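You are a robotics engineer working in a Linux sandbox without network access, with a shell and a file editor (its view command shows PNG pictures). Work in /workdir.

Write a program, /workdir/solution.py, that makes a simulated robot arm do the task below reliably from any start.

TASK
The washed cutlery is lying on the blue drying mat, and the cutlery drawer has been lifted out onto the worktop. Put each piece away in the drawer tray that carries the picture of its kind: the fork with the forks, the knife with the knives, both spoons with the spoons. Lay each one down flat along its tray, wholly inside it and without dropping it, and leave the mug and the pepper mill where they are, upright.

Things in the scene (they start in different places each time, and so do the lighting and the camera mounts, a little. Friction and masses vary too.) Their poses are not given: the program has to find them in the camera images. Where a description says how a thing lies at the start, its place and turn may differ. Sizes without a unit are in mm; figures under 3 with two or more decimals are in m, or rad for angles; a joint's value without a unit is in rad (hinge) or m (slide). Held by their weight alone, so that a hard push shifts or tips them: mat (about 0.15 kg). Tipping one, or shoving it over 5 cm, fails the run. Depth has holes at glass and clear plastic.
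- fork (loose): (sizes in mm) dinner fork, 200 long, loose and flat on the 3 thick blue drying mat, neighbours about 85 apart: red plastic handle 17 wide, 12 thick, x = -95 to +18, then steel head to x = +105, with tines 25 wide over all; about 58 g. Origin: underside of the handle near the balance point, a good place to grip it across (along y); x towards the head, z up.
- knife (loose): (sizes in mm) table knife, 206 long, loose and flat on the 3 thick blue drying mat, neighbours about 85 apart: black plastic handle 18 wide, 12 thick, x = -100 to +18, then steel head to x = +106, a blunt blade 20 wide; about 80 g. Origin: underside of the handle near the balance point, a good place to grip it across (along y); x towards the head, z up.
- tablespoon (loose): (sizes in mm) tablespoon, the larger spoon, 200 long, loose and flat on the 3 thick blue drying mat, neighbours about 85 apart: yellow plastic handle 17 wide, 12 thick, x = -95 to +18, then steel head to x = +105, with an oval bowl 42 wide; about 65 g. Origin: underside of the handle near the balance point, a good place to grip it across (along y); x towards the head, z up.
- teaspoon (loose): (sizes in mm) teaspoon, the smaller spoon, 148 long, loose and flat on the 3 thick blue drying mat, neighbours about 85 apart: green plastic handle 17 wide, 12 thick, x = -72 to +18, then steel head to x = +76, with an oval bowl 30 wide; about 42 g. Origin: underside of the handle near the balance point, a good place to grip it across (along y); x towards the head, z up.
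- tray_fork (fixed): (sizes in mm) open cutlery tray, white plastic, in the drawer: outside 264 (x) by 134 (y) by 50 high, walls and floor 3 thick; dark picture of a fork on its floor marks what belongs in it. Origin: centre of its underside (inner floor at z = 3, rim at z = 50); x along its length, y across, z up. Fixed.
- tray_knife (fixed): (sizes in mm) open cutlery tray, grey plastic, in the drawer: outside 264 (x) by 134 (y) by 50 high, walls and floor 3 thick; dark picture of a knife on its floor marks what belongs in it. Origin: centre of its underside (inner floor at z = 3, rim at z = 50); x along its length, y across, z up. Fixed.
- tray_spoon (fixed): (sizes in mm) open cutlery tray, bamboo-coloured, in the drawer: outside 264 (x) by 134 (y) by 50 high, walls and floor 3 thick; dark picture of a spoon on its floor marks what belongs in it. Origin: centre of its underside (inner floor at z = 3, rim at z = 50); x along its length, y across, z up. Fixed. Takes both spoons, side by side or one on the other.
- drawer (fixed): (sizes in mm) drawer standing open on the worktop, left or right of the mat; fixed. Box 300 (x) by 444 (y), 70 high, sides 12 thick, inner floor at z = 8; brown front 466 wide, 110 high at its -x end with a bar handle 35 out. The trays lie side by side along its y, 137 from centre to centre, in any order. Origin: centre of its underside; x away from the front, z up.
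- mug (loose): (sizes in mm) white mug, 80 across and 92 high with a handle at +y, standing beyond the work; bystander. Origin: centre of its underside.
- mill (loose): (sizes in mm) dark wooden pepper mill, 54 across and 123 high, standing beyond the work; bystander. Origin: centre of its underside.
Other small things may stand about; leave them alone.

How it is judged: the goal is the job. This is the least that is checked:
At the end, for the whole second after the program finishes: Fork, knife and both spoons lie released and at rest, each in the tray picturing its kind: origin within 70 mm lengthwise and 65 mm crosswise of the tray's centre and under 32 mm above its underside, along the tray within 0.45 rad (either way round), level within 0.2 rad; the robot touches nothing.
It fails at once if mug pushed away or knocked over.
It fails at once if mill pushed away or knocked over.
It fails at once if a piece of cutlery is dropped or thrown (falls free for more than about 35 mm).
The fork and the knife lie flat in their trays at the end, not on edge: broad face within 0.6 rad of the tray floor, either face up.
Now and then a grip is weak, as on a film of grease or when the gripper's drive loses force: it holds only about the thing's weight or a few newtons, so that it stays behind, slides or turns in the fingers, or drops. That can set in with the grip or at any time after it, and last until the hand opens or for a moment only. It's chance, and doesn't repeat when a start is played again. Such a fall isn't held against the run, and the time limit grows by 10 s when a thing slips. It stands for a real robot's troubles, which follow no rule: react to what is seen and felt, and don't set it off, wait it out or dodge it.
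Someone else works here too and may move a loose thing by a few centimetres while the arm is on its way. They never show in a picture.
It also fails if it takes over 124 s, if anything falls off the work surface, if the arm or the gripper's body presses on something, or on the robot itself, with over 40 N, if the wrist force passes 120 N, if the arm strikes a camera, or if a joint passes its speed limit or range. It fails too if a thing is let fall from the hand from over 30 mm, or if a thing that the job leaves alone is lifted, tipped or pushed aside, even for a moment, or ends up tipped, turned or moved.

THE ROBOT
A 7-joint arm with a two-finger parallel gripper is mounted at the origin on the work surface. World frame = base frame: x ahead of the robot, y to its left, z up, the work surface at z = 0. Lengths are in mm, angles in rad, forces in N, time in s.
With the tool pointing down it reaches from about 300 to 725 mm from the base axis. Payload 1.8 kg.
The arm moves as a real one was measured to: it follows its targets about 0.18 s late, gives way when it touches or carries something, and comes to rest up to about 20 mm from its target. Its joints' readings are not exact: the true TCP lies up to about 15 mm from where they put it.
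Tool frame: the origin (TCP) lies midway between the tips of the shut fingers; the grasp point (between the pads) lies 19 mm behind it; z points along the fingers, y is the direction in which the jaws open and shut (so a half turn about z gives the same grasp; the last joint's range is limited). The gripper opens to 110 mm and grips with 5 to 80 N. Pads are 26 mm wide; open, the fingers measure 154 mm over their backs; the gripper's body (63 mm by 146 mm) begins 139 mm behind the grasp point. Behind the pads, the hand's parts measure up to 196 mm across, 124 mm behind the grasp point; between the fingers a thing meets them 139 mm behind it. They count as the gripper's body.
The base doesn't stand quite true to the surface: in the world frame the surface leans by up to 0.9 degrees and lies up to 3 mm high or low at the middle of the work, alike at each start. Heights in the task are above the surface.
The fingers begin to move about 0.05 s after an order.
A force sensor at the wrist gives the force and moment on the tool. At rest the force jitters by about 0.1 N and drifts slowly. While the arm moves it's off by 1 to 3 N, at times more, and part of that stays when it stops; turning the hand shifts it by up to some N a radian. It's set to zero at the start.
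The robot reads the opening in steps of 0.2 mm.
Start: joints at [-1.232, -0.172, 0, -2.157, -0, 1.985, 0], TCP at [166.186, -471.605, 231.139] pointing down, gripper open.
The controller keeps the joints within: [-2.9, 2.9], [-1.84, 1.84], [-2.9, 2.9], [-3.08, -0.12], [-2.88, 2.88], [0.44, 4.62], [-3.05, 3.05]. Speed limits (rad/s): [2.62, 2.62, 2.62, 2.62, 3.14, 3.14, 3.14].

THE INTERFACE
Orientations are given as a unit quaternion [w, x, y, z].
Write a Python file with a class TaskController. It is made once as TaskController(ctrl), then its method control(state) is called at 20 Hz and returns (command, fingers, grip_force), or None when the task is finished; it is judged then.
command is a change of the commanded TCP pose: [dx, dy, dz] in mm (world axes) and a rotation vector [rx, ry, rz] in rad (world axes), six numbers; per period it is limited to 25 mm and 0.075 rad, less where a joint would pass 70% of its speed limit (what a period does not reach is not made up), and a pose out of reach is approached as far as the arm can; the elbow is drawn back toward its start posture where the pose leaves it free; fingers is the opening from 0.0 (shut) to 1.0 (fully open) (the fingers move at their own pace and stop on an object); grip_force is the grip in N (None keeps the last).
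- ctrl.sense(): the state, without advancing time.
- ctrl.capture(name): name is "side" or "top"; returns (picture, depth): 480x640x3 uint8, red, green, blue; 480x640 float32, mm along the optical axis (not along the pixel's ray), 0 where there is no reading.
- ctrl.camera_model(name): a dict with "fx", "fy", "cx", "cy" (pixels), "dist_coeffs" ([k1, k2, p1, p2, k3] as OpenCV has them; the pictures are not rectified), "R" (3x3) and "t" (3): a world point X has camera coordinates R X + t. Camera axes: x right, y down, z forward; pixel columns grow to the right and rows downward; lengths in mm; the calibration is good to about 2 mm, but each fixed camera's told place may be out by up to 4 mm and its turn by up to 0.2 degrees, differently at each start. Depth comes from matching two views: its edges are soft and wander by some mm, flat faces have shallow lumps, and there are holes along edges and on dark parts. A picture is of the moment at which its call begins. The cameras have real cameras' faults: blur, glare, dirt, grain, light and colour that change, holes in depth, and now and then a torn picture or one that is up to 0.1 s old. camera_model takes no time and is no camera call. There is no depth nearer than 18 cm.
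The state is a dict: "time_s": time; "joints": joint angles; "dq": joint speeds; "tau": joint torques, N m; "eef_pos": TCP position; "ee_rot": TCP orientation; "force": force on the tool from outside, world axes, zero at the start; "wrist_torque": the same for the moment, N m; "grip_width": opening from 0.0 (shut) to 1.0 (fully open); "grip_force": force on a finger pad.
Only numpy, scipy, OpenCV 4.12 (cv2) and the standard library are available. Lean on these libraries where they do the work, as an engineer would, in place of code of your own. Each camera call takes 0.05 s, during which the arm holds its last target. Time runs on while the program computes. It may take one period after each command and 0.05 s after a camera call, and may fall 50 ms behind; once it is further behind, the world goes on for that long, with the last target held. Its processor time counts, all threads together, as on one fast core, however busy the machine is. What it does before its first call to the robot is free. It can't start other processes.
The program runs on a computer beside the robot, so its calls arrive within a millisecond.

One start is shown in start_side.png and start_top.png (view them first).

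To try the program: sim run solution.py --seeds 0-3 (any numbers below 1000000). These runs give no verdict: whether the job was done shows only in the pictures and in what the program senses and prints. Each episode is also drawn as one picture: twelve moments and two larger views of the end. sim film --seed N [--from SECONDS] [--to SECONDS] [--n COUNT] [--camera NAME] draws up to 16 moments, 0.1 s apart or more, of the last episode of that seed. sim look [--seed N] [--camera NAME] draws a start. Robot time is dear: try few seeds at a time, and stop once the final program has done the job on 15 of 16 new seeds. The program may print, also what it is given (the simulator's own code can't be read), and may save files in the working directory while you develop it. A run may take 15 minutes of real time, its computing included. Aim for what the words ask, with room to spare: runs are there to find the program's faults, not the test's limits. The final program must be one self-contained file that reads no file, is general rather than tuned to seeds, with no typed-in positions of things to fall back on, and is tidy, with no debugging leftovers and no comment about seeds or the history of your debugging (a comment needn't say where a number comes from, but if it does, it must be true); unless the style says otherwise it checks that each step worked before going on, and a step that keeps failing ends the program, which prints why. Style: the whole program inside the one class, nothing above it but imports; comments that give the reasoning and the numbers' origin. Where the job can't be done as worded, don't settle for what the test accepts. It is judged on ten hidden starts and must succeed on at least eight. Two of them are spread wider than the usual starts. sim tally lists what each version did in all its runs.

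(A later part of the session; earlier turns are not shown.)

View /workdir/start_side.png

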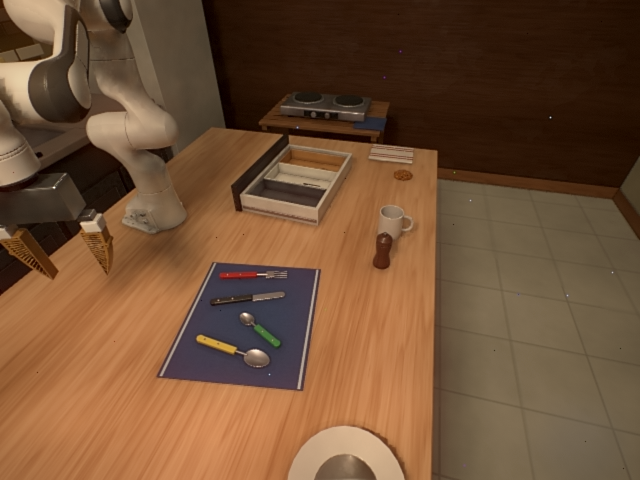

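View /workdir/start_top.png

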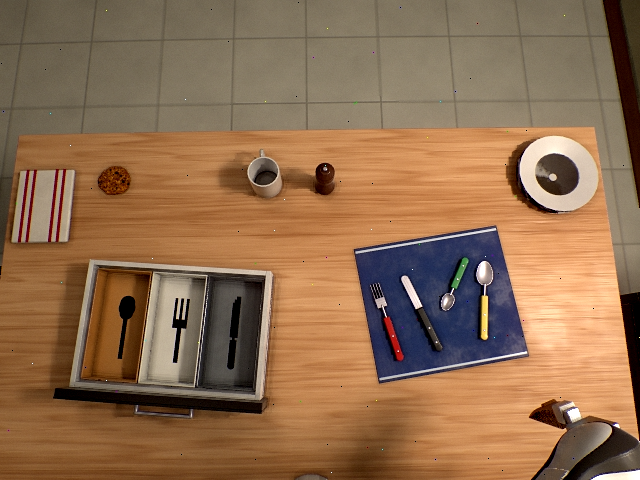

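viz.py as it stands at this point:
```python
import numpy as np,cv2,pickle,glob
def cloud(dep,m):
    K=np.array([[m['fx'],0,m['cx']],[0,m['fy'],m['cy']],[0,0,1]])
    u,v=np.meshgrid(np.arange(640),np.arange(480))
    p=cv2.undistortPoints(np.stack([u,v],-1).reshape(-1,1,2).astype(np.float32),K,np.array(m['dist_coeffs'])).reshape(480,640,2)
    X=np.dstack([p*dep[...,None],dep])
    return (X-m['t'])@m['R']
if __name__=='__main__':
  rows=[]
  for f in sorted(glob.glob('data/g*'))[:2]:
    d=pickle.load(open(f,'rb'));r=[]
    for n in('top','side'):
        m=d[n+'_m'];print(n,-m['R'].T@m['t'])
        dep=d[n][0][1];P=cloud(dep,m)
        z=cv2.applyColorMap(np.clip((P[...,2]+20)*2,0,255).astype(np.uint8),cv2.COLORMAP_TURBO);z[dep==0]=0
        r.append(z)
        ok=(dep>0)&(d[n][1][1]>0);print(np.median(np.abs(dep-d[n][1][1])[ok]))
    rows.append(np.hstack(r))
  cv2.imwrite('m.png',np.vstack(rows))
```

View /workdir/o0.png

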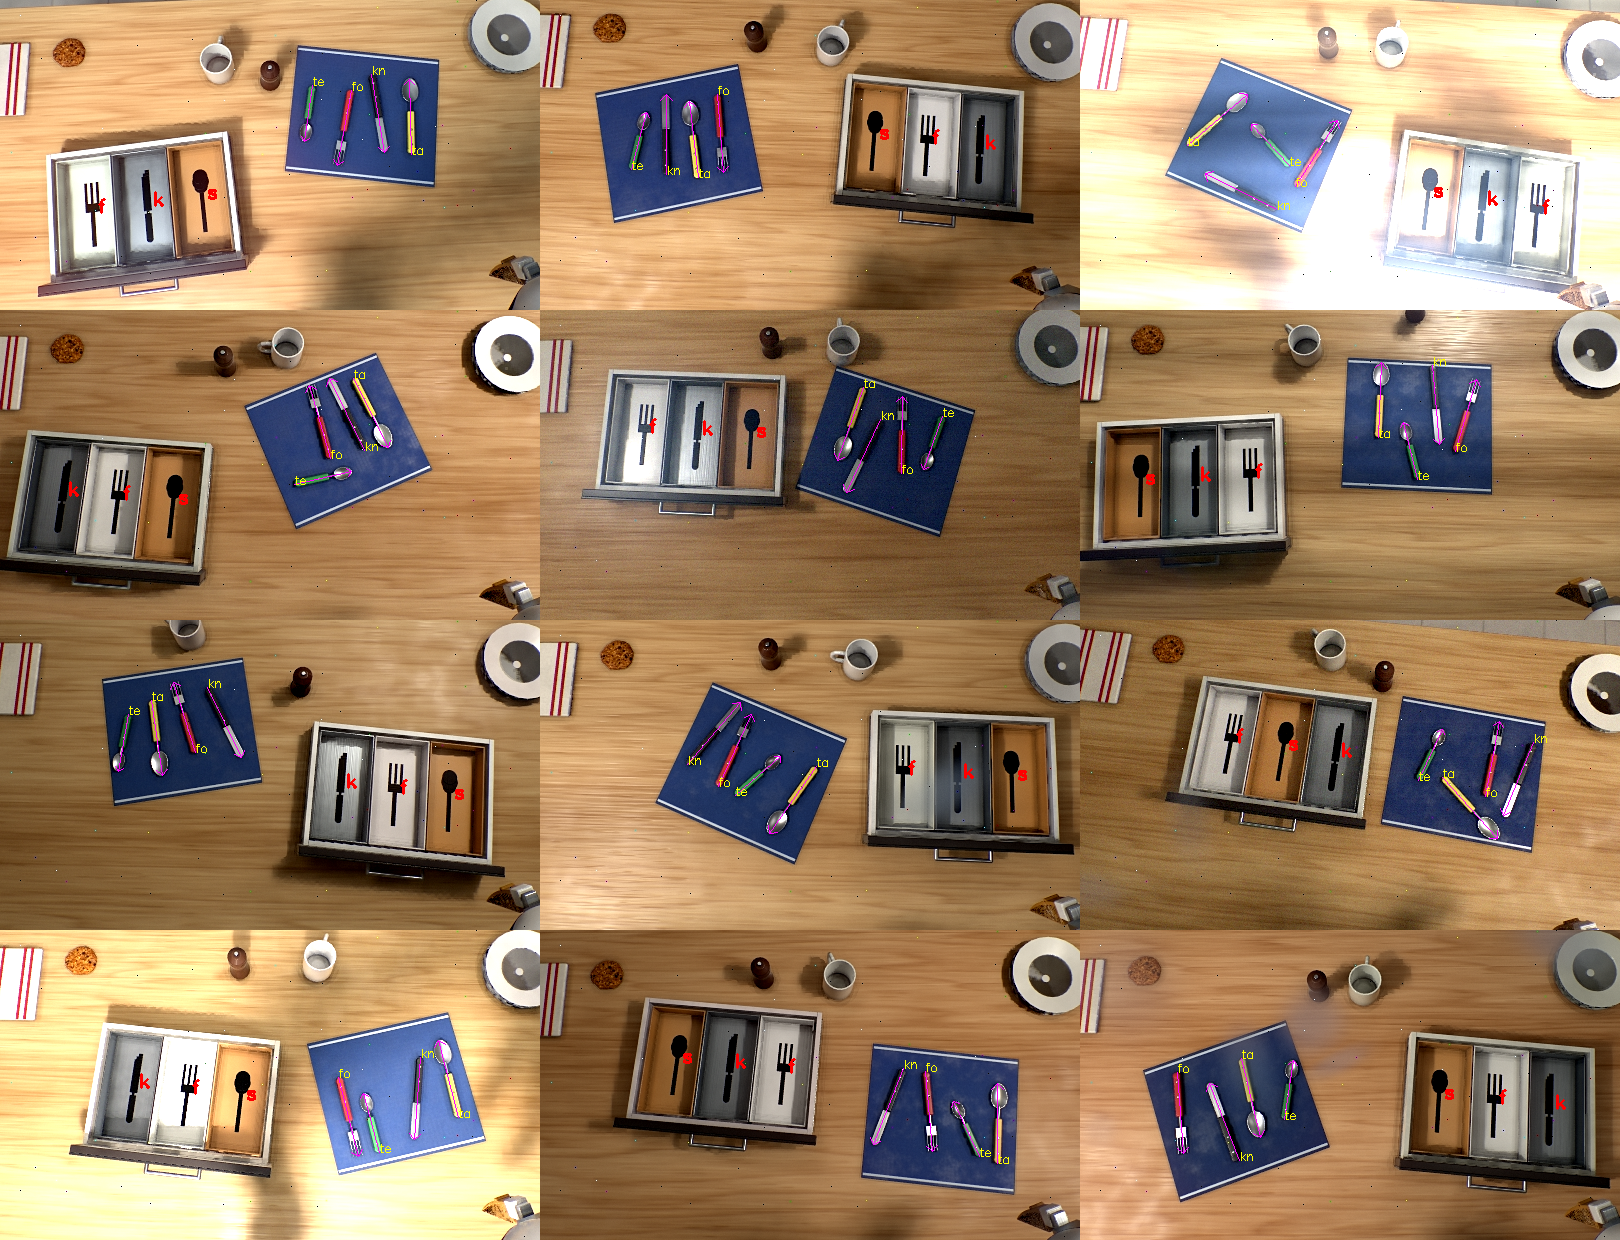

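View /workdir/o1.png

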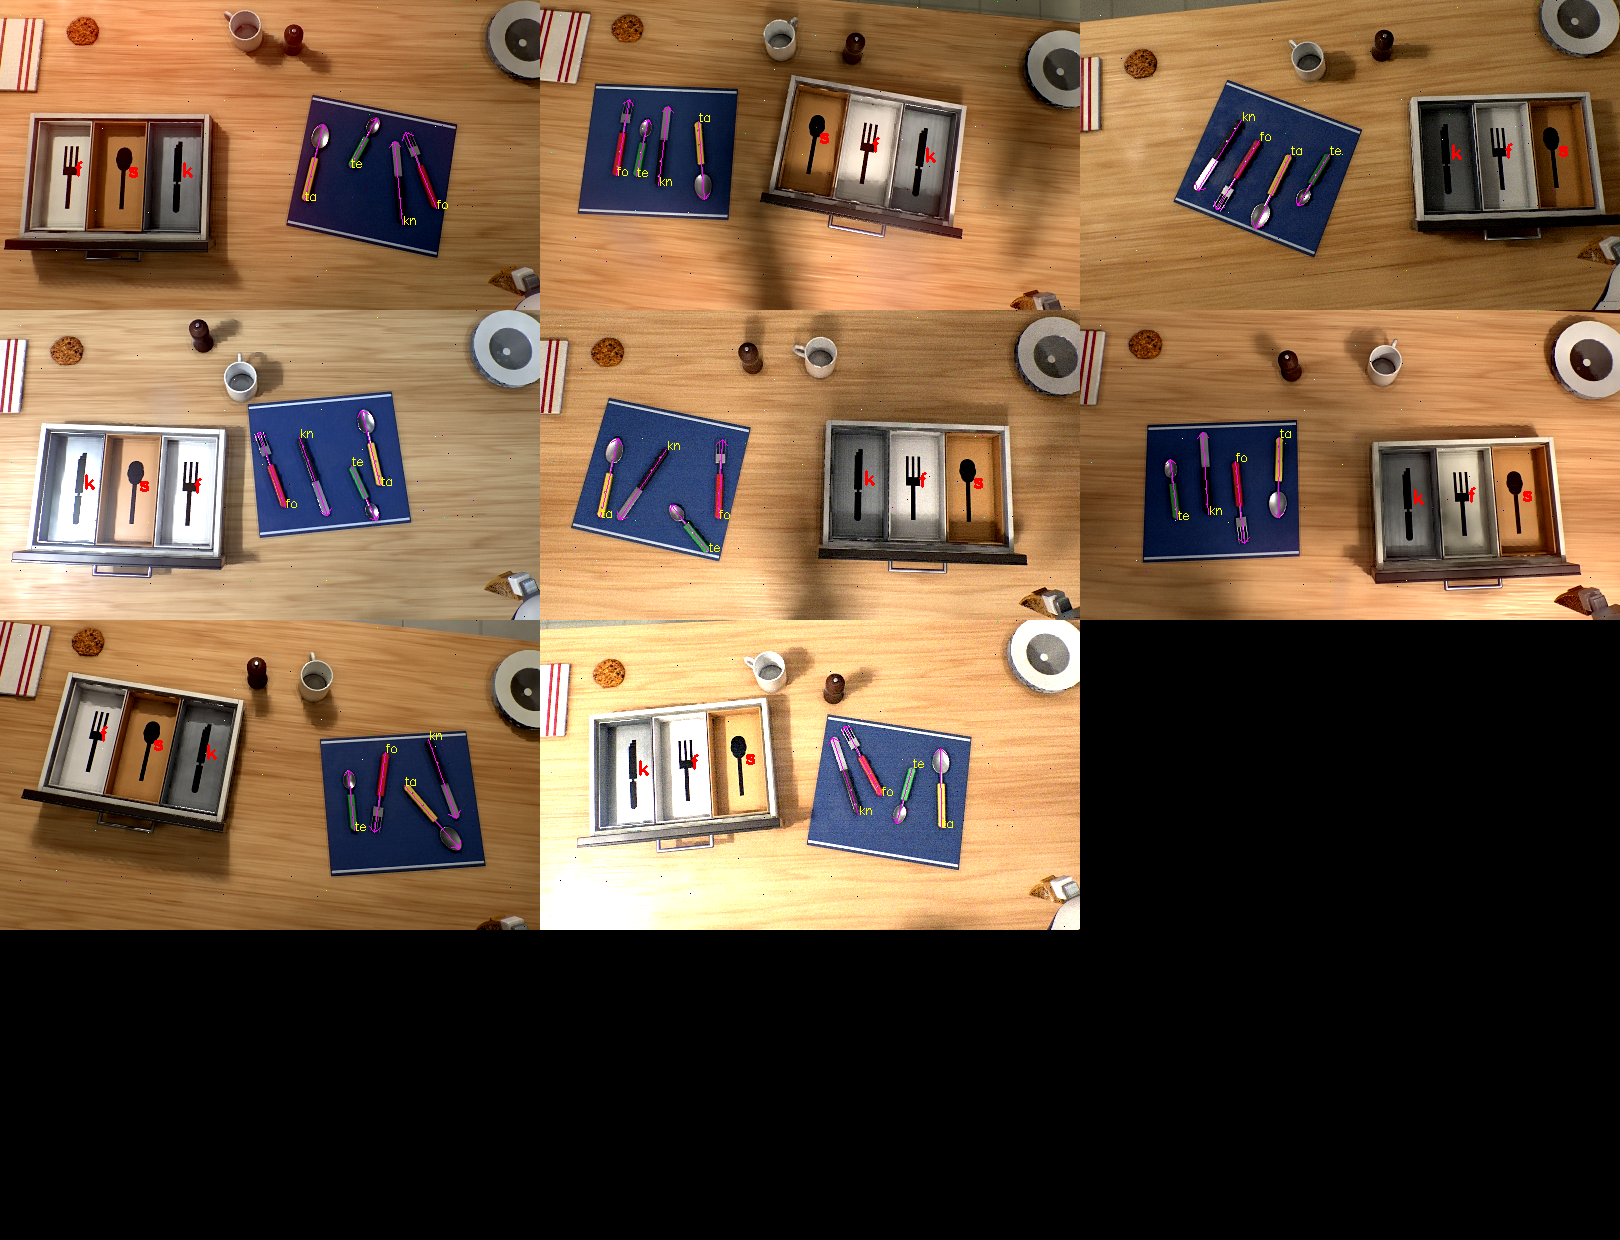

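```bash
cd /workdir; cat > dbg_tail.py <<'E'

import pickle, os
np.set_printoptions(suppress=True,precision=2,linewidth=200)
_B=TaskController
class TaskController(_B):
    def __init__(s,c):
        s.dbg2={};s.dbg3={};s.LOG=[];s.VIEWS=[];s.cur=None
        super().__init__(c)
    def __setattr__(s,k,v):
        if k in('dbg4','dbg5','dbg6','dbg7','dbg8'): s._say(f'  {k} '+' '.join(str(np.round(x,2)) if x is not None else 'None' for x in (v if isinstance(v,tuple) else (v,))))
        object.__setattr__(s,k,v)
    def _look(s,n):
        v=super()._look(n)
        s.VIEWS.append(dict(name=n,rgb=v.rgb.astype(np.uint8),depth=v.depth,state=s.state,holding=s.holding,cur=s.cur,offset=getattr(s,'offset',None),tilt=getattr(s,'tilt',None),poses=dict(s.poses)))
        return v
    def _pick(s,name,*a):
        s.cur=name;s._say('PICK '+name+str(s.poses[name].origin))
        return (yield from super()._pick(name,*a))
    def control(s,st):
        r=super().control(st)
        if hasattr(s,'trail'): s.LOG.append((s.state,s.trail[-1][0],s._hand()[0],s.opening,s.holding))
        if r is None:
            print('final',s.dbg2)
            for n,p in s.poses.items():
                z=s.PIECES[n];print(n,s._axes(s.drawer_yaw)@(p.origin+p.along*(z.butt+z.tip)/2-s.trays[z.tray]),round(s._wrap(p.yaw-s.drawer_yaw),2),round(p.slope,2))
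            tag='%d_%d'%tuple(s.drawer[:2]);print('tag',tag)
            pickle.dump(dict(log=s.LOG,views=s.VIEWS,top_m=s.ctrl.camera_model('top'),side_m=s.ctrl.camera_model('side')),open(f'/workdir/data/r{tag}.pkl','wb'))
        return r
E
cat solution.py dbg_tail.py > t.py; sim run t.py --seeds 0-1
```

```text
seed 0: ran (67.35 s, 0.75 s of it while the program computed)
  peaks (forces smoothed over 0.04 s; joint_speed as a share of its limit): {'wrist_N': 10.08, 'joint_speed': 0.35}
  printed:
      0.3 s  PICK fork[447.25 396.85   2.17]
      5.7 s    dbg4 [-14.21   3.97   5.69   1.39  15.37  -6.6 ] 0.82 396
      5.7 s    dbg5 0.39 0.72 0.0 1.5 0.0
      8.3 s    dbg6 10.88 [ 2.17 -0.97  9.32]
      8.7 s    dbg7 14.43
     13.2 s    dbg4 [13.47 11.21  2.55  6.77 -9.74  0.24] 0.93 686
     16.6 s    dbg6 18.97 [ 0.68 -0.8   8.16]
     17.6 s  PICK knife[417.5  285.5   -0.05]
     21.9 s    dbg4 [-5.77 -6.33 -1.56 -4.83 -0.59  1.96] 0.85 389
     21.9 s    dbg5 0.39 0.49 1.5 7.5 0.0
     24.3 s    dbg6 9.48 [ 0.88  0.72 10.13]
     24.7 s    dbg7 15.43
     29.7 s    dbg4 [ 5.38  9.03  1.97  4.37  0.48 -0.02] 0.94 632
     32.6 s    dbg6 19.45 [-0.11 -0.1   8.64]
     33.6 s  PICK tablespoon[483.14 224.74   1.23]
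     37.6 s    dbg4 [-14.48  -3.53  -3.76  -2.11  14.12 -16.81] 0.88 367
     37.6 s    dbg5 0.47 0.72 0.0 1.5 0.0
     40.0 s    dbg6 9.23 [-0.79 -0.86  8.84]
     40.3 s    dbg7 14.43
     43.7 s    dbg4 [ 5.72  7.11  2.6   7.28 -7.74 -1.04] 0.91 565
     47.8 s    dbg6 19.03 [ 0.74 -0.92  8.12]
     48.8 s  PICK teaspoon[495.93 129.98   1.37]
     51.5 s    dbg4 [-4.94 -5.67 -2.24 -3.82  0.28  0.46] 0.9 448
     51.5 s    dbg5 0.31 0.42 1.5 0.0 0.0
     54.8 s    dbg6 9.05 [-2.74 -1.29  8.14]
     55.2 s    dbg7 14.43
     58.0 s    dbg4 [ 5.59  5.56  1.94  3.32 -2.01  0.64] 0.92 732
     62.1 s    dbg6 18.44 [ 1.33 -1.52  7.54]
    {'teaspoon': np.True_, 'knife': np.True_, 'fork': np.True_, 'tablespoon': np.True_}
    final {'fork': (0.5588179230690002, 0.7836591005325317), 'knife': (0.4410964250564575, 0.599287748336792), 'tablespoon': (0.5676441788673401, 0.7783402800559998), 'teaspoon': (0.5692222118377686, 0.7593920826911926)}
    fork [-7.24  1.15 -1.61] -0.01 -0.01
    knife [ 2.07 25.11  0.48] 0.01 0.04
    tablespoon [  2.42 -19.85  -3.61] -0.01 -0.03
    teaspoon [ 3.05 17.08 -0.74] -0.01 -0.0
    tag 458_-376
seed 1: ran (55.63 s, 0.73 s of it while the program computed)
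  peaks (forces smoothed over 0.04 s; joint_speed as a share of its limit): {'wrist_N': 8.62, 'joint_speed': 0.35}
  printed:
      0.3 s  PICK fork[ 574.35 -199.95    0.66]
      3.7 s    dbg4 [-12.6   15.46   3.85   4.9    6.53  -0.59] 0.93 638
      3.7 s    dbg5 0.73 0.84 0.0 0.0 0.0
      7.3 s    dbg6 11.58 [-3.03  1.13 11.49]
      7.3 s  the fingers did not reach the surface beside the fork
      8.0 s  PICK knife[ 605.97 -289.18    0.36]
      9.6 s    dbg4 [ 1.58 -1.14 -2.17 -1.36 -1.22 -0.14] 0.93 551
      9.6 s    dbg5 0.4 0.53 4.5 3.0 0.0
     13.1 s    dbg6 10.08 [-1.61  0.8  10.12]
     13.4 s    dbg7 15.43
     17.5 s    dbg4 [-8.62 -8.07 -0.3  -5.    4.05 -0.33] 0.88 542
     21.0 s    dbg6 17.81 [0.48 0.41 6.81]
     22.0 s  PICK tablespoon[ 586.73 -370.81    1.13]
     26.1 s    dbg4 [ 7.94  9.73  0.2   6.17 -3.26  0.12] 0.92 708
     26.1 s    dbg5 0.76 0.87 0.0 3.0 0.0
     29.1 s    dbg6 10.03 [-2.7   2.06  9.32]
     29.5 s    dbg7 14.43
     33.3 s    dbg4 [-7.83 -7.19  1.6  -5.32  3.34 -2.89] 0.92 710
     37.0 s    dbg6 22.87 [ 3.24  1.43 12.08]
     38.0 s  PICK teaspoon[ 611.03 -108.78    1.79]
     41.3 s    dbg4 [ 3.75  7.97 -1.67  4.9  -2.18  2.84] 0.93 532
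     41.3 s    dbg5 0.68 0.78 0.0 1.5 0.0
     43.6 s    dbg6 10.11 [ 0.71 -0.54  8.81]
     44.0 s    dbg7 12.94
     47.3 s    dbg4 [-7.2  -6.27  2.75 -3.5   6.55 -4.73] 0.91 718
     50.3 s    dbg6 19.3 [1.04 0.31 8.52]
    {'knife': np.True_, 'tablespoon': np.True_, 'teaspoon': np.True_, 'fork': np.False_}
    final {'fork': (0.53482586145401, 0.7704058289527893), 'knife': (0.5291548371315002, 0.6711114645004272), 'tablespoon': (0.5825265049934387, 0.817682147026062), 'teaspoon': (0.5364735722541809, 0.7293731570243835)}
    fork [ 133.65 -653.8   -10.25] -0.33 -0.02
    knife [ 3.1  19.21 -0.13] -0.06 0.01
    tablespoon [ 7.6  17.89  0.19] -0.02 0.01
    teaspoon [  4.6  -19.35  -1.84] -0.02 0.0
    tag 390_304
seed 0 drawn, picture: /workdir/pics/film_24_0.png
seed 1 drawn, picture: /workdir/pics/film_24_1.png
2 run
```

```bash
cd /workdir; cat > v8.py <<'E'
import pickle,cv2,numpy as np,sys
from viz import cloud
from scipy.spatial.transform import Rotation as Ro
np.set_printoptions(suppress=True,precision=1,linewidth=200)
T=[]
for tag in sys.argv[1:]:
    d=pickle.load(open(f'data/r{tag}.pkl','rb'));m=d['side_m']
    for v in d['views']:
        if not v['holding']: continue
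        st=v['state'];R=Ro.from_quat(st['ee_rot'],scalar_first=True).as_matrix()*[1,-1,-1]
        c=m['R']@st['eef_pos']+m['t'];u=(c[0]/c[2]*m['fx']+m['cx'],c[1]/c[2]*m['fy']+m['cy'])
        a=cv2.resize(cv2.getRectSubPix(v['rgb'][...,::-1].copy(),(110,70),u),None,fx=4,fy=4,interpolation=cv2.INTER_CUBIC)
        Q=(cloud(v['depth'],m)-st['eef_pos'])@R
        k=(abs(Q[...,1])<30)&(abs(Q[...,0])<140)&(abs(Q[...,2])<90)&(v['depth']>0)
        im=np.full_like(a,255)
        for q,col in zip(Q[k],v['rgb'][k]): cv2.circle(im,(int(220+1.5*q[0]),int(140-1.5*q[2])),2,tuple(int(x) for x in col[::-1]),-1)
        T.append(np.hstack([a,im]))
if len(T)%2:T.append(T[0]*0)
cv2.imwrite('m.png',np.vstack([np.hstack(T[i:i+2]) for i in range(0,len(T),2)]))
for st,ref,tip,o,h in d['log'][150:440:2]: print('%.2f'%st['time_s'],ref,tip-ref,st['force'],'%.1f %.1f'%(st['grip_width']*110,st['grip_force']),(st['wrist_torque']*1000).round())
E
python3 v8.py 458_-376 390_304
```

View /workdir/m.png

View /workdir/pics/film_24_0.png

```text
8.38 [ 589.6 -235.    90.4] [-10.2  31.3  12.2] [0.2 1.  1.1] 48.0 0.0 [186.  36.   5.]
8.48 [ 596.6 -254.6   85. ] [-18.4  45.1  14.8] [-0.1  2.2 -0.6] 48.0 0.0 [254. 163.  14.]
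8.58 [ 603.  -272.3   80. ] [-22.6  50.2  16.1] [-0.2  2.5 -0.2] 48.0 0.0 [222. 139.  18.]
8.68 [ 607.4 -284.5   76.6] [-22.5  43.8  15. ] [ 0.2  1.1 -0.6] 48.0 0.0 [148. 100.  18.]
8.78 [ 609.  -288.9   75.4] [-18.9  27.7  10.6] [ 0.9 -0.3 -0.3] 48.0 0.0 [15. 90. 24.]
8.88 [ 609.  -288.9   75.4] [-14.3  10.5   4.6] [ 0.1 -1.6 -0.4] 48.0 0.0 [-111.   70.    6.]
8.98 [ 609.  -288.9   75.4] [-10.7   0.6  -0.3] [-0.1 -1.2 -0.4] 48.0 0.0 [-130.  107.    3.]
9.08 [ 609.  -288.9   75.4] [-7.1 -1.8 -2.9] [ 0.4 -0.1 -0.4] 48.0 0.0 [18. 57. 14.]
9.18 [ 609.  -288.9   75.4] [-4.1 -1.3 -3.2] [ 0.5  0.5 -0. ] 48.0 0.0 [57. 67. 12.]
9.28 [ 609.  -288.9   75.4] [-2.5 -0.4 -2.2] [0.4 0.8 0.1] 48.0 0.0 [74. 56. 14.]
9.38 [ 609.  -288.9   75.4] [-1.6  0.1 -1.2] [-0.2  0.5  0.1] 48.0 0.0 [76. 75. 11.]
9.69 [ 609.3 -289.5   68.4] [ 0. -0.  4.] [0.2 0.6 0.1] 48.0 0.0 [ 57. 103.   4.]
9.79 [ 609.2 -289.3   57.9] [ 0.1 -0.1 14.4] [0.2 0.3 0.5] 48.0 0.0 [50. 79. 19.]
9.89 [ 609.1 -289.1   44.9] [-0.3 -0.  25.9] [0.4 0.2 1. ] 48.0 0.0 [40. 69. 13.]
9.99 [ 609.  -289.    34.4] [-2.1  0.9 30.7] [0.2 0.6 0.5] 48.0 0.0 [44. 39. 15.]
10.09 [ 609.  -288.9   30.4] [-4.5  2.5 24.4] [0.8 0.6 0.5] 48.0 0.0 [50. 79. 15.]
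10.19 [ 609.  -288.9   30.4] [-5.2  3.6 12.1] [0.2 1.2 0.6] 48.0 0.0 [44. 56.  6.]
10.29 [ 609.  -288.9   30.4] [-5.1  4.1  1.9] [ 1.2 -0.  -0.6] 48.0 0.0 [39. 41. 25.]
10.39 [ 609.  -288.9   30.4] [-4.2  4.  -3.5] [ 0.2  0.5 -0.8] 48.0 0.0 [32. 42. 12.]
10.49 [ 609.  -288.9   30.4] [-2.8  3.3 -4.2] [ 0.4  0.5 -0.5] 48.0 0.0 [44. 29. 12.]
10.59 [ 609.  -288.9   30.4] [-1.   2.1 -2.6] [ 0.5  0.5 -0.2] 48.0 0.0 [44. 34.  2.]
10.69 [ 609.  -288.9   30.4] [ 0.8  0.8 -0.9] [0.1 0.1 0.2] 48.0 0.0 [36. 53. 12.]
10.79 [ 609.  -288.9   30.4] [ 2.  -0.2  0.1] [0.2 0.7 0.3] 48.0 0.0 [48. 52. 13.]
10.89 [ 609.  -288.9   30.4] [ 2.5 -0.8  0.3] [ 0.2  0.7 -0.1] 48.0 0.0 [62. 67. 11.]
10.99 [ 609.  -288.9   30.4] [ 2.7 -1.1  0.4] [ 0.4  0.5 -0. ] 48.0 0.0 [58. 64. 11.]
11.09 [ 609.  -288.9   30.4] [ 2.8 -1.3  0.5] [0.1 0.4 0.1] 48.0 0.0 [56. 84.  5.]
11.19 [ 609.  -288.9   30.4] [ 3.  -1.5  0.5] [0.2 0.7 0.2] 48.0 0.0 [67. 93. 16.]
11.29 [ 609.  -288.9   30.4] [ 3.  -1.5  0.5] [0.4 0.5 0.1] 48.0 0.0 [68. 72. 16.]
11.39 [ 609.  -288.9   30.4] [ 3.1 -1.6  0.5] [ 0.4  0.5 -0.1] 48.0 0.0 [38. 75.  2.]
11.49 [ 609.  -288.9   30.4] [ 3.1 -1.7  0.5] [ 0.2  0.5 -0.1] 48.0 0.0 [67. 80. 11.]
11.59 [ 609.  -288.9   30.4] [ 3.1 -1.7  0.5] [0.1 0.4 0. ] 48.0 0.0 [64. 66.  7.]
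11.69 [ 609.  -288.9   24.9] [ 3.  -1.8  6. ] [0.1 0.5 0. ] 48.0 0.0 [63. 74. 14.]
11.79 [ 609.  -288.9   21.9] [ 2.9 -1.8  8.5] [0.4 0.5 0.3] 48.0 0.0 [42. 57. 19.]
11.89 [ 609.  -288.9   18.9] [ 2.1 -1.4  9.5] [0.2 0.8 0.6] 48.0 0.0 [65. 55. 10.]
11.99 [ 609.  -288.9   15.9] [ 0.6 -0.6  9.6] [ 0.6 -0.1  0.1] 48.0 0.0 [60. 62. 18.]
12.09 [ 609.  -288.9   12.9] [-0.8  0.2  9.7] [ 0.6  0.6 -0.3] 48.0 0.0 [66. 87.  3.]
12.19 [ 609.  -288.9    9.9] [-1.8  0.7 10. ] [-0.2  0.9  0.4] 48.0 0.0 [54. 75. 22.]
12.29 [ 609.  -288.9    6.9] [-2.2  1.  10.4] [0.3 0.5 0.4] 48.0 0.0 [68. 68.  5.]
12.39 [ 609.  -288.9    3.9] [-2.1  1.  10.6] [0.5 0.3 0.1] 48.0 0.0 [58. 78.  8.]
12.49 [ 609.  -288.9    0.9] [-2.   1.  10.5] [-0.1  0.6  0.6] 48.0 0.0 [62. 57. 11.]
12.59 [ 609.  -288.9    0.9] [-1.8  0.9  9.2] [-1.5  1.8  6.3] 48.0 2.8 [376. 706.  17.]
12.69 [ 609.  -288.9    2.4] [-1.8  0.9  7.7] [-1.7  1.6  6.6] 48.0 3.1 [355. 641.  27.]
12.79 [ 609.  -288.9    5.4] [-1.8  0.9  4.7] [-1.6  1.6  6.4] 48.0 3.0 [369. 650.  19.]
12.89 [ 609.  -288.9    8.4] [-1.8  0.9  1.7] [-1.6  1.4  5.8] 48.0 2.8 [386. 652.  32.]
12.99 [ 609.  -288.9   11.4] [-1.7  0.9 -1.1] [-1.5  1.4  4.5] 48.0 2.1 [378. 701.  34.]
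13.09 [ 609.  -288.9   12.9] [-1.6  0.8 -2.4] [-1.4  1.6  2.9] 48.0 1.4 [344. 635.  25.]
13.19 [ 609.  -288.9   12.9] [-1.4  0.9 -2.1] [-0.1  0.9  1.1] 38.8 0.5 [175.  82.   5.]
13.29 [ 609.  -288.9   12.9] [-1.1  1.1 -2. ] [0.3 0.5 0.3] 15.4 40.2 [-47.  89.  15.]
13.39 [ 609.  -288.9   12.9] [-1.2  1.1 -2. ] [0.1 0.7 0.3] 15.4 40.2 [ 95. 125.  -1.]
13.49 [ 607.8 -287.8   15.6] [ 0.   0.  -4.7] [0.2 0.7 0.2] 15.4 40.2 [115. 107.   6.]
13.59 [ 607.8 -287.8   28.8] [  0.   -0.  -17.9] [ 0.3  0.5 -0. ] 15.4 40.2 [93. 71. 10.]
13.69 [ 607.8 -287.8   47.8] [  0.4  -0.3 -35.9] [ 0.2  0.5 -2. ] 15.4 40.0 [ 76. 128.  14.]
13.79 [ 607.8 -287.8   69. ] [  2.5  -1.5 -51.4] [ 0.5  0.2 -2.4] 15.4 40.0 [69. 90. 17.]
13.89 [ 607.8 -287.8   88. ] [  3.9  -2.5 -57. ] [ 0.5 -0.6 -2.4] 15.4 40.0 [ 86. 120.  20.]
13.99 [ 607.8 -287.8  101.2] [  4.7  -3.3 -49.6] [ 0.9  0.4 -1.3] 15.4 40.0 [ 66. 107.   5.]
14.09 [ 607.8 -287.8  105.9] [  5.1  -3.7 -30.9] [0.7 0.5 0.3] 15.4 40.0 [69. 91.  9.]
14.19 [ 607.  -285.5  105.9] [  5.9  -6.  -10.6] [ 1.4 -0.3  2.5] 15.4 40.0 [73. 93. 13.]
14.29 [ 604.6 -278.6  105.9] [  7.9 -12.4   1.3] [-0.2  0.9  1.2] 15.4 40.0 [ 87. 152.   7.]
14.39 [ 600.6 -267.2  105.9] [ 11.3 -22.2   4.5] [-0.1  0.1  0.2] 15.4 40.0 [ 40. 146.   7.]
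14.49 [ 595.1 -251.5  105.9] [ 16.  -33.7   2.2] [ 0.5  0.2 -0.7] 15.4 40.0 [-52.  31.   6.]
14.59 [ 588.2 -231.6  105.9] [ 19.6 -44.3  -2.3] [ 0.4 -0.3 -1.6] 15.4 40.0 [-67.   4.   3.]
14.69 [ 580.  -208.   105.9] [ 22.6 -53.9  -5.8] [ 0.6 -0.8 -1.5] 15.4 40.0 [-75.  37.  -3.]
14.79 [ 570.6 -181.   105.9] [ 27.1 -62.8  -6.9] [ 1.4 -1.  -1.2] 15.4 40.0 [-81.   4.   6.]
14.89 [ 560.2 -151.   105.9] [ 32.  -69.6  -6.2] [ 1.4 -1.  -0.5] 15.4 40.0 [-77. -21.  13.]
14.99 [ 548.8 -118.4  105.9] [ 36.3 -74.4  -4.9] [ 0.4 -0.1  0.1] 15.4 40.0 [-37. -30.  10.]
15.09 [536.8 -83.7 105.9] [ 39.4 -77.5  -3.7] [ 0.5 -0.6  0. ] 15.4 40.0 [-34. -43.  10.]
15.19 [524.2 -47.5 105.9] [ 41.3 -79.4  -3. ] [-0.2 -0.4 -2.3] 15.4 40.0 [-15. -36.  -5.]
15.29 [511.2 -10.3 105.9] [ 42.  -80.3  -2.6] [-0.5  0.9 -1.7] 15.4 40.0 [ 22. -36.  17.]
15.39 [498.1  27.3 105.9] [ 41.6 -80.4  -2.4] [ 1.3 -0.   0. ] 15.4 40.0 [ 23. -14.  23.]
15.49 [485.1  64.8 105.9] [ 40.4 -79.8  -2.3] [ 0.2  0.2 -0.7] 15.4 40.0 [ 59. -33.   9.]
15.59 [472.3 101.6 105.9] [ 38.5 -78.7  -2.1] [-0.7  0.9 -1.2] 15.4 40.0 [ 77. -24.  -3.]
15.69 [459.9 137.1 105.9] [ 36.  -76.3  -1.8] [-0.2  1.2 -2.3] 15.4 40.0 [114. -10.  10.]
15.79 [448.2 170.8 105.9] [ 33.  -72.7  -1.5] [ 0.3  1.6 -1.8] 15.4 40.0 [124. -13.  -3.]
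15.89 [437.2 202.2 105.9] [ 29.7 -68.5  -1.2] [ 0.2  0.9 -1.6] 15.4 40.0 [144.  17.  14.]
15.99 [427.3 230.8 105.9] [ 26.3 -63.6  -0.9] [-0.   0.5 -0.9] 15.4 40.0 [174.  10.  11.]
16.09 [418.5 256.1 105.9] [ 22.9 -57.8  -0.8] [-0.7  0.4 -1.4] 15.4 40.0 [253. -74.  19.]
16.19 [410.9 277.9 105.9] [ 18.4 -51.7  -1. ] [-0.3  1.2 -1.6] 15.4 40.0 [227. -12.   2.]
16.29 [404.7 295.7 105.9] [ 12.6 -45.5  -1.1] [ 0.3  1.8 -0.7] 15.4 40.0 [201.  36.   4.]
16.39 [400.  309.3 105.9] [  6.6 -38.7  -0.4] [ 0.2  1.7 -1.1] 15.4 40.0 [196.  85.   5.]
16.49 [396.8 318.5 105.9] [  1.9 -30.3   1.1] [-0.9  1.  -1. ] 15.4 40.0 [197.  93.  25.]
16.59 [395.2 323.1 105.9] [ -2.  -20.3   2.4] [-0.7  1.6 -0.8] 15.4 40.0 [199.  80.   8.]
16.69 [395.  323.7 105. ] [-5.3 -9.9  3.7] [ 0.4  0.9 -0.5] 15.4 40.0 [176.  75.   8.]
16.79 [395.  323.7 100.9] [-6.9 -2.9  7.3] [-0.4  1.3 -0.8] 15.4 40.0 [191.  94.   5.]
16.89 [395.  323.7 100. ] [-5.9 -0.5  6.8] [ 0.3  1.  -0.6] 15.4 40.0 [172.  54.   6.]
16.99 [395.  323.7 100. ] [-3.9 -1.3  3.9] [-0.1  0.6 -0.4] 15.4 40.0 [104.   3.   3.]
17.09 [395.  323.7 100. ] [-2.3 -2.6  0.7] [ 0.3  0.4 -1.3] 15.4 40.0 [ 83. -33.  10.]
17.19 [395.  323.7 100. ] [-1.5 -3.  -1.2] [ 0.4  0.8 -1.5] 15.4 40.0 [ 95. -40.  17.]
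17.29 [395.  323.7 100. ] [-1.2 -2.8 -1.8] [ 0.4  0.4 -1.1] 15.4 40.0 [ 94. -24.  18.]
17.54 [387.3 314.7  94.5] [-1.3 -1.4  3.9] [ 0.2  0.7 -0.9] 15.4 40.0 [106.  -4.  16.]
17.64 [390.5 318.4  85.2] [-4.5 -5.  13.2] [ 0.1  0.5 -0.9] 15.4 40.0 [97. -3. 13.]
17.74 [393.6 322.1  75.9] [-6.2 -7.9 21.7] [-0.2  1.  -0.3] 15.4 40.0 [37. 68. 16.]
17.84 [395.  323.7  72. ] [-3.2 -5.9 21.7] [ 0.3  0.8 -0. ] 15.4 40.0 [58. 32. 12.]
17.94 [395.  323.7  72. ] [ 0.8 -1.5 14.1] [ 1.2  1.1 -0.8] 15.4 40.0 [106. -16.  14.]
18.04 [395.  323.7  72. ] [1.8 1.3 5.5] [ 0.5  1.3 -1.6] 15.4 40.0 [110.  21.   5.]
18.14 [395.  323.7  72. ] [ 1.3  2.  -0.6] [ 0.4  0.6 -1.7] 15.4 40.0 [72. 59.  3.]
18.24 [395.  323.7  72. ] [ 1.1  2.  -3.2] [ 0.4  0.7 -1. ] 15.4 40.0 [69. 32. 16.]
18.34 [395.  323.7  72. ] [ 1.5  1.9 -3.4] [ 0.4  0.5 -0.8] 15.4 40.0 [46. 43. 14.]
18.44 [395.  323.7  72. ] [ 2.   2.1 -3.3] [ 0.2  0.6 -0.5] 15.4 40.0 [63. 31. -3.]
18.54 [395.  323.7  72. ] [ 2.3  2.4 -3.3] [ 0.1  0.5 -0.7] 15.4 40.0 [47. 37.  3.]
18.64 [395.  323.7  72. ] [ 2.4  2.5 -3.4] [ 0.3  0.4 -0.8] 15.4 40.0 [69. 29. -1.]
18.74 [395.  323.7  72. ] [ 2.4  2.4 -3.7] [ 0.1  0.5 -0.9] 15.4 40.0 [81. 47.  3.]
18.84 [395.  323.7  72. ] [ 2.3  2.  -3.7] [ 0.2  0.7 -0.9] 15.4 40.0 [59. 46.  8.]
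18.94 [395.  323.7  72. ] [ 1.9  1.3 -3.2] [ 0.2  0.3 -0.9] 15.4 40.0 [58. 61. 11.]
19.04 [395.  323.7  72. ] [ 1.6  0.7 -2.2] [ 0.1  0.3 -1. ] 15.4 40.0 [67. 58. -2.]
19.14 [395.  323.7  72. ] [ 1.3  0.  -1. ] [ 0.2  0.1 -1. ] 15.4 40.0 [62. 58. 13.]
19.24 [395.  323.7  72. ] [ 1.  -0.5 -0. ] [ 0.5  0.6 -0.8] 15.4 40.0 [62. 61.  9.]
19.34 [395.  323.7  66.5] [ 0.7 -0.9  6.2] [ 0.2  0.5 -1. ] 15.4 40.0 [66. 67. 23.]
19.44 [395.  323.7  61. ] [ 0.5 -1.1 11.6] [ 0.5  0.6 -0.6] 15.4 40.0 [81. 73.  6.]
19.54 [395.  323.7  55.5] [ 0.  -1.4 15.6] [ 0.2  0.  -0.7] 15.4 40.0 [81. 60.  8.]
19.64 [395.  323.7  50. ] [-1.1 -2.3 18.4] [-0.3  0.  -0.4] 15.4 40.0 [56. 62.  9.]
19.74 [395.  323.7  44.5] [-2.3 -3.1 20.3] [-0.1  0.  -0.5] 15.4 40.0 [ 50. 109.  17.]
19.84 [395.  323.7  39. ] [-3.1 -3.4 21.3] [ 0.2  0.1 -0.7] 15.4 40.0 [ 47. 105.  13.]
19.94 [395.  323.7  33.5] [-3.3 -2.9 21.6] [ 0.1  0.5 -0.9] 15.4 40.0 [41. 90. 12.]
20.04 [395.  323.7  29.2] [-3.2 -2.2 19.9] [-0.4  0.8 -0.7] 15.4 40.0 [43. 72. 11.]
20.14 [395.  323.7  26.2] [-3.2 -1.6 16.8] [-0.   0.7 -0.5] 15.4 40.0 [57. 58. 10.]
20.24 [395.  323.7  23.2] [-3.4 -1.4 14.1] [ 0.2  0.9 -1.1] 15.4 40.0 [48. 60. -1.]
20.34 [395.  323.7  20.2] [-3.6 -1.3 12.7] [ 0.3  0.6 -1.1] 15.4 40.0 [53. 61.  9.]
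20.44 [395.  323.7  17.2] [-3.4 -1.4 12.5] [ 0.6  0.9 -1.3] 15.4 40.0 [58. 65.  7.]
20.54 [395.  323.7  14.2] [-2.9 -1.4 12.9] [ 0.4  0.7 -0.5] 15.4 40.0 [50. 54. 14.]
20.64 [395.  323.7  11.2] [-2.5 -1.4 13.4] [-0.1  0.6 -0.7] 15.4 40.0 [56. 62.  9.]
20.74 [395.  323.7   8.2] [-2.1 -1.4 13.6] [-0.   0.4 -0.7] 15.4 40.0 [65. 60.  4.]
20.84 [395.  323.7   5.2] [-1.6 -1.2 13.7] [ 0.2  0.3 -0.7] 15.4 40.0 [44. 66.  3.]
20.94 [395.  323.7   5.2] [-0.4 -0.3 12.8] [ 0.5  0.8 -0.2] 15.4 40.0 [153. -22.   2.]
21.04 [395.  323.7   5.2] [ 0.5  0.4 12.6] [-0.2  0.3  1.4] 15.4 40.4 [-38. 230.  14.]
21.14 [395.  323.7   5.2] [ 0.8  0.7 12.5] [-0.1  0.4  2. ] 22.4 1.0 [ 43. 152.   5.]
21.24 [395.  323.7   5.2] [ 1.4  1.2 12.4] [-0.2  0.3  2.9] 27.4 1.4 [ 39. 298.   8.]
21.34 [395.  323.7   5.2] [ 1.5  1.3 12.4] [-0.5  0.6  2.7] 27.9 1.4 [ 42. 283.  12.]
21.44 [396.4 325.   22.4] [ 0.  -0.  -4.7] [-0.7  0.5  3. ] 27.9 1.4 [ 25. 321.   9.]
21.54 [396.4 325.   35.5] [  0.1   0.  -17.7] [-0.8  0.3  2.7] 27.9 1.3 [-40. 400.  22.]
21.64 [396.4 325.   53.9] [  0.8   0.5 -35.6] [ 0.1  0.4 -0.2] 27.9 0.0 [ 10. 157.   5.]
21.74 [396.4 325.   73.4] [  3.7   2.2 -52.1] [-0.1 -0.  -0.8] 28.1 0.0 [ 69. 103.  13.]
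21.84 [396.4 325.   89.6] [  6.4   3.2 -59.1] [ 0.4  0.2 -0.9] 28.1 0.0 [ 44. 105.  30.]
21.94 [396.4 325.   98.8] [  9.    3.6 -51.5] [ 0.7  0.7 -1. ] 28.1 0.0 [71. 91. 26.]
22.04 [396.4 325.  100.9] [ 11.1   3.8 -33.6] [0.9 0.3 0.7] 28.1 0.0 [69. 87. 10.]
22.14 [396.4 325.  105. ] [ 12.2   3.7 -20.9] [1.  1.3 0.9] 36.8 0.0 [81. 77. 21.]
22.24 [396.6 324.5 105.9] [ 11.2   3.5 -11.9] [0.8 0.8 0.9] 46.5 0.0 [ 66. 113.  11.]
22.34 [397.7 320.3 105.9] [ 7.8  6.7 -6.8] [-0.1  0.4  0.9] 47.8 0.0 [ 62. 138.  18.]
22.44 [400.  311.9 105.9] [ 3.4 14.2 -4.1] [0.4 0.7 0.6] 48.0 0.0 [ 86. 145.   8.]
22.54 [403.3 299.4 105.9] [-0.7 24.4 -2.9] [0.  1.3 0.3] 48.0 0.0 [132. 142.   4.]
22.64 [407.7 283.1 105.9] [-4.2 35.2 -2.4] [-0.4  0.5  0.8] 48.0 0.0 [170. 131.  11.]
22.74 [413.1 263.  105.9] [-7.6 45.5 -2.2] [-0.   0.6  0.1] 48.0 0.0 [189. 118.  21.]
22.84 [419.5 239.5 105.9] [-10.2  54.   -2.2] [-0.1  2.1  0.5] 48.0 0.0 [186. 105.  18.]
22.94 [426.7 212.8 105.9] [-12.1  60.6  -2. ] [0.1 1.7 1.2] 48.0 0.0 [168.  94.  10.]
23.04 [434.6 183.2 105.9] [-13.6  66.   -1.7] [ 0.4  0.9 -0.6] 48.0 0.0 [162.  80.  23.]
23.14 [443.3 151.1 105.9] [-15.3  70.8  -1.3] [-0.   0.8 -0.9] 48.0 0.0 [128.  74.  12.]
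```

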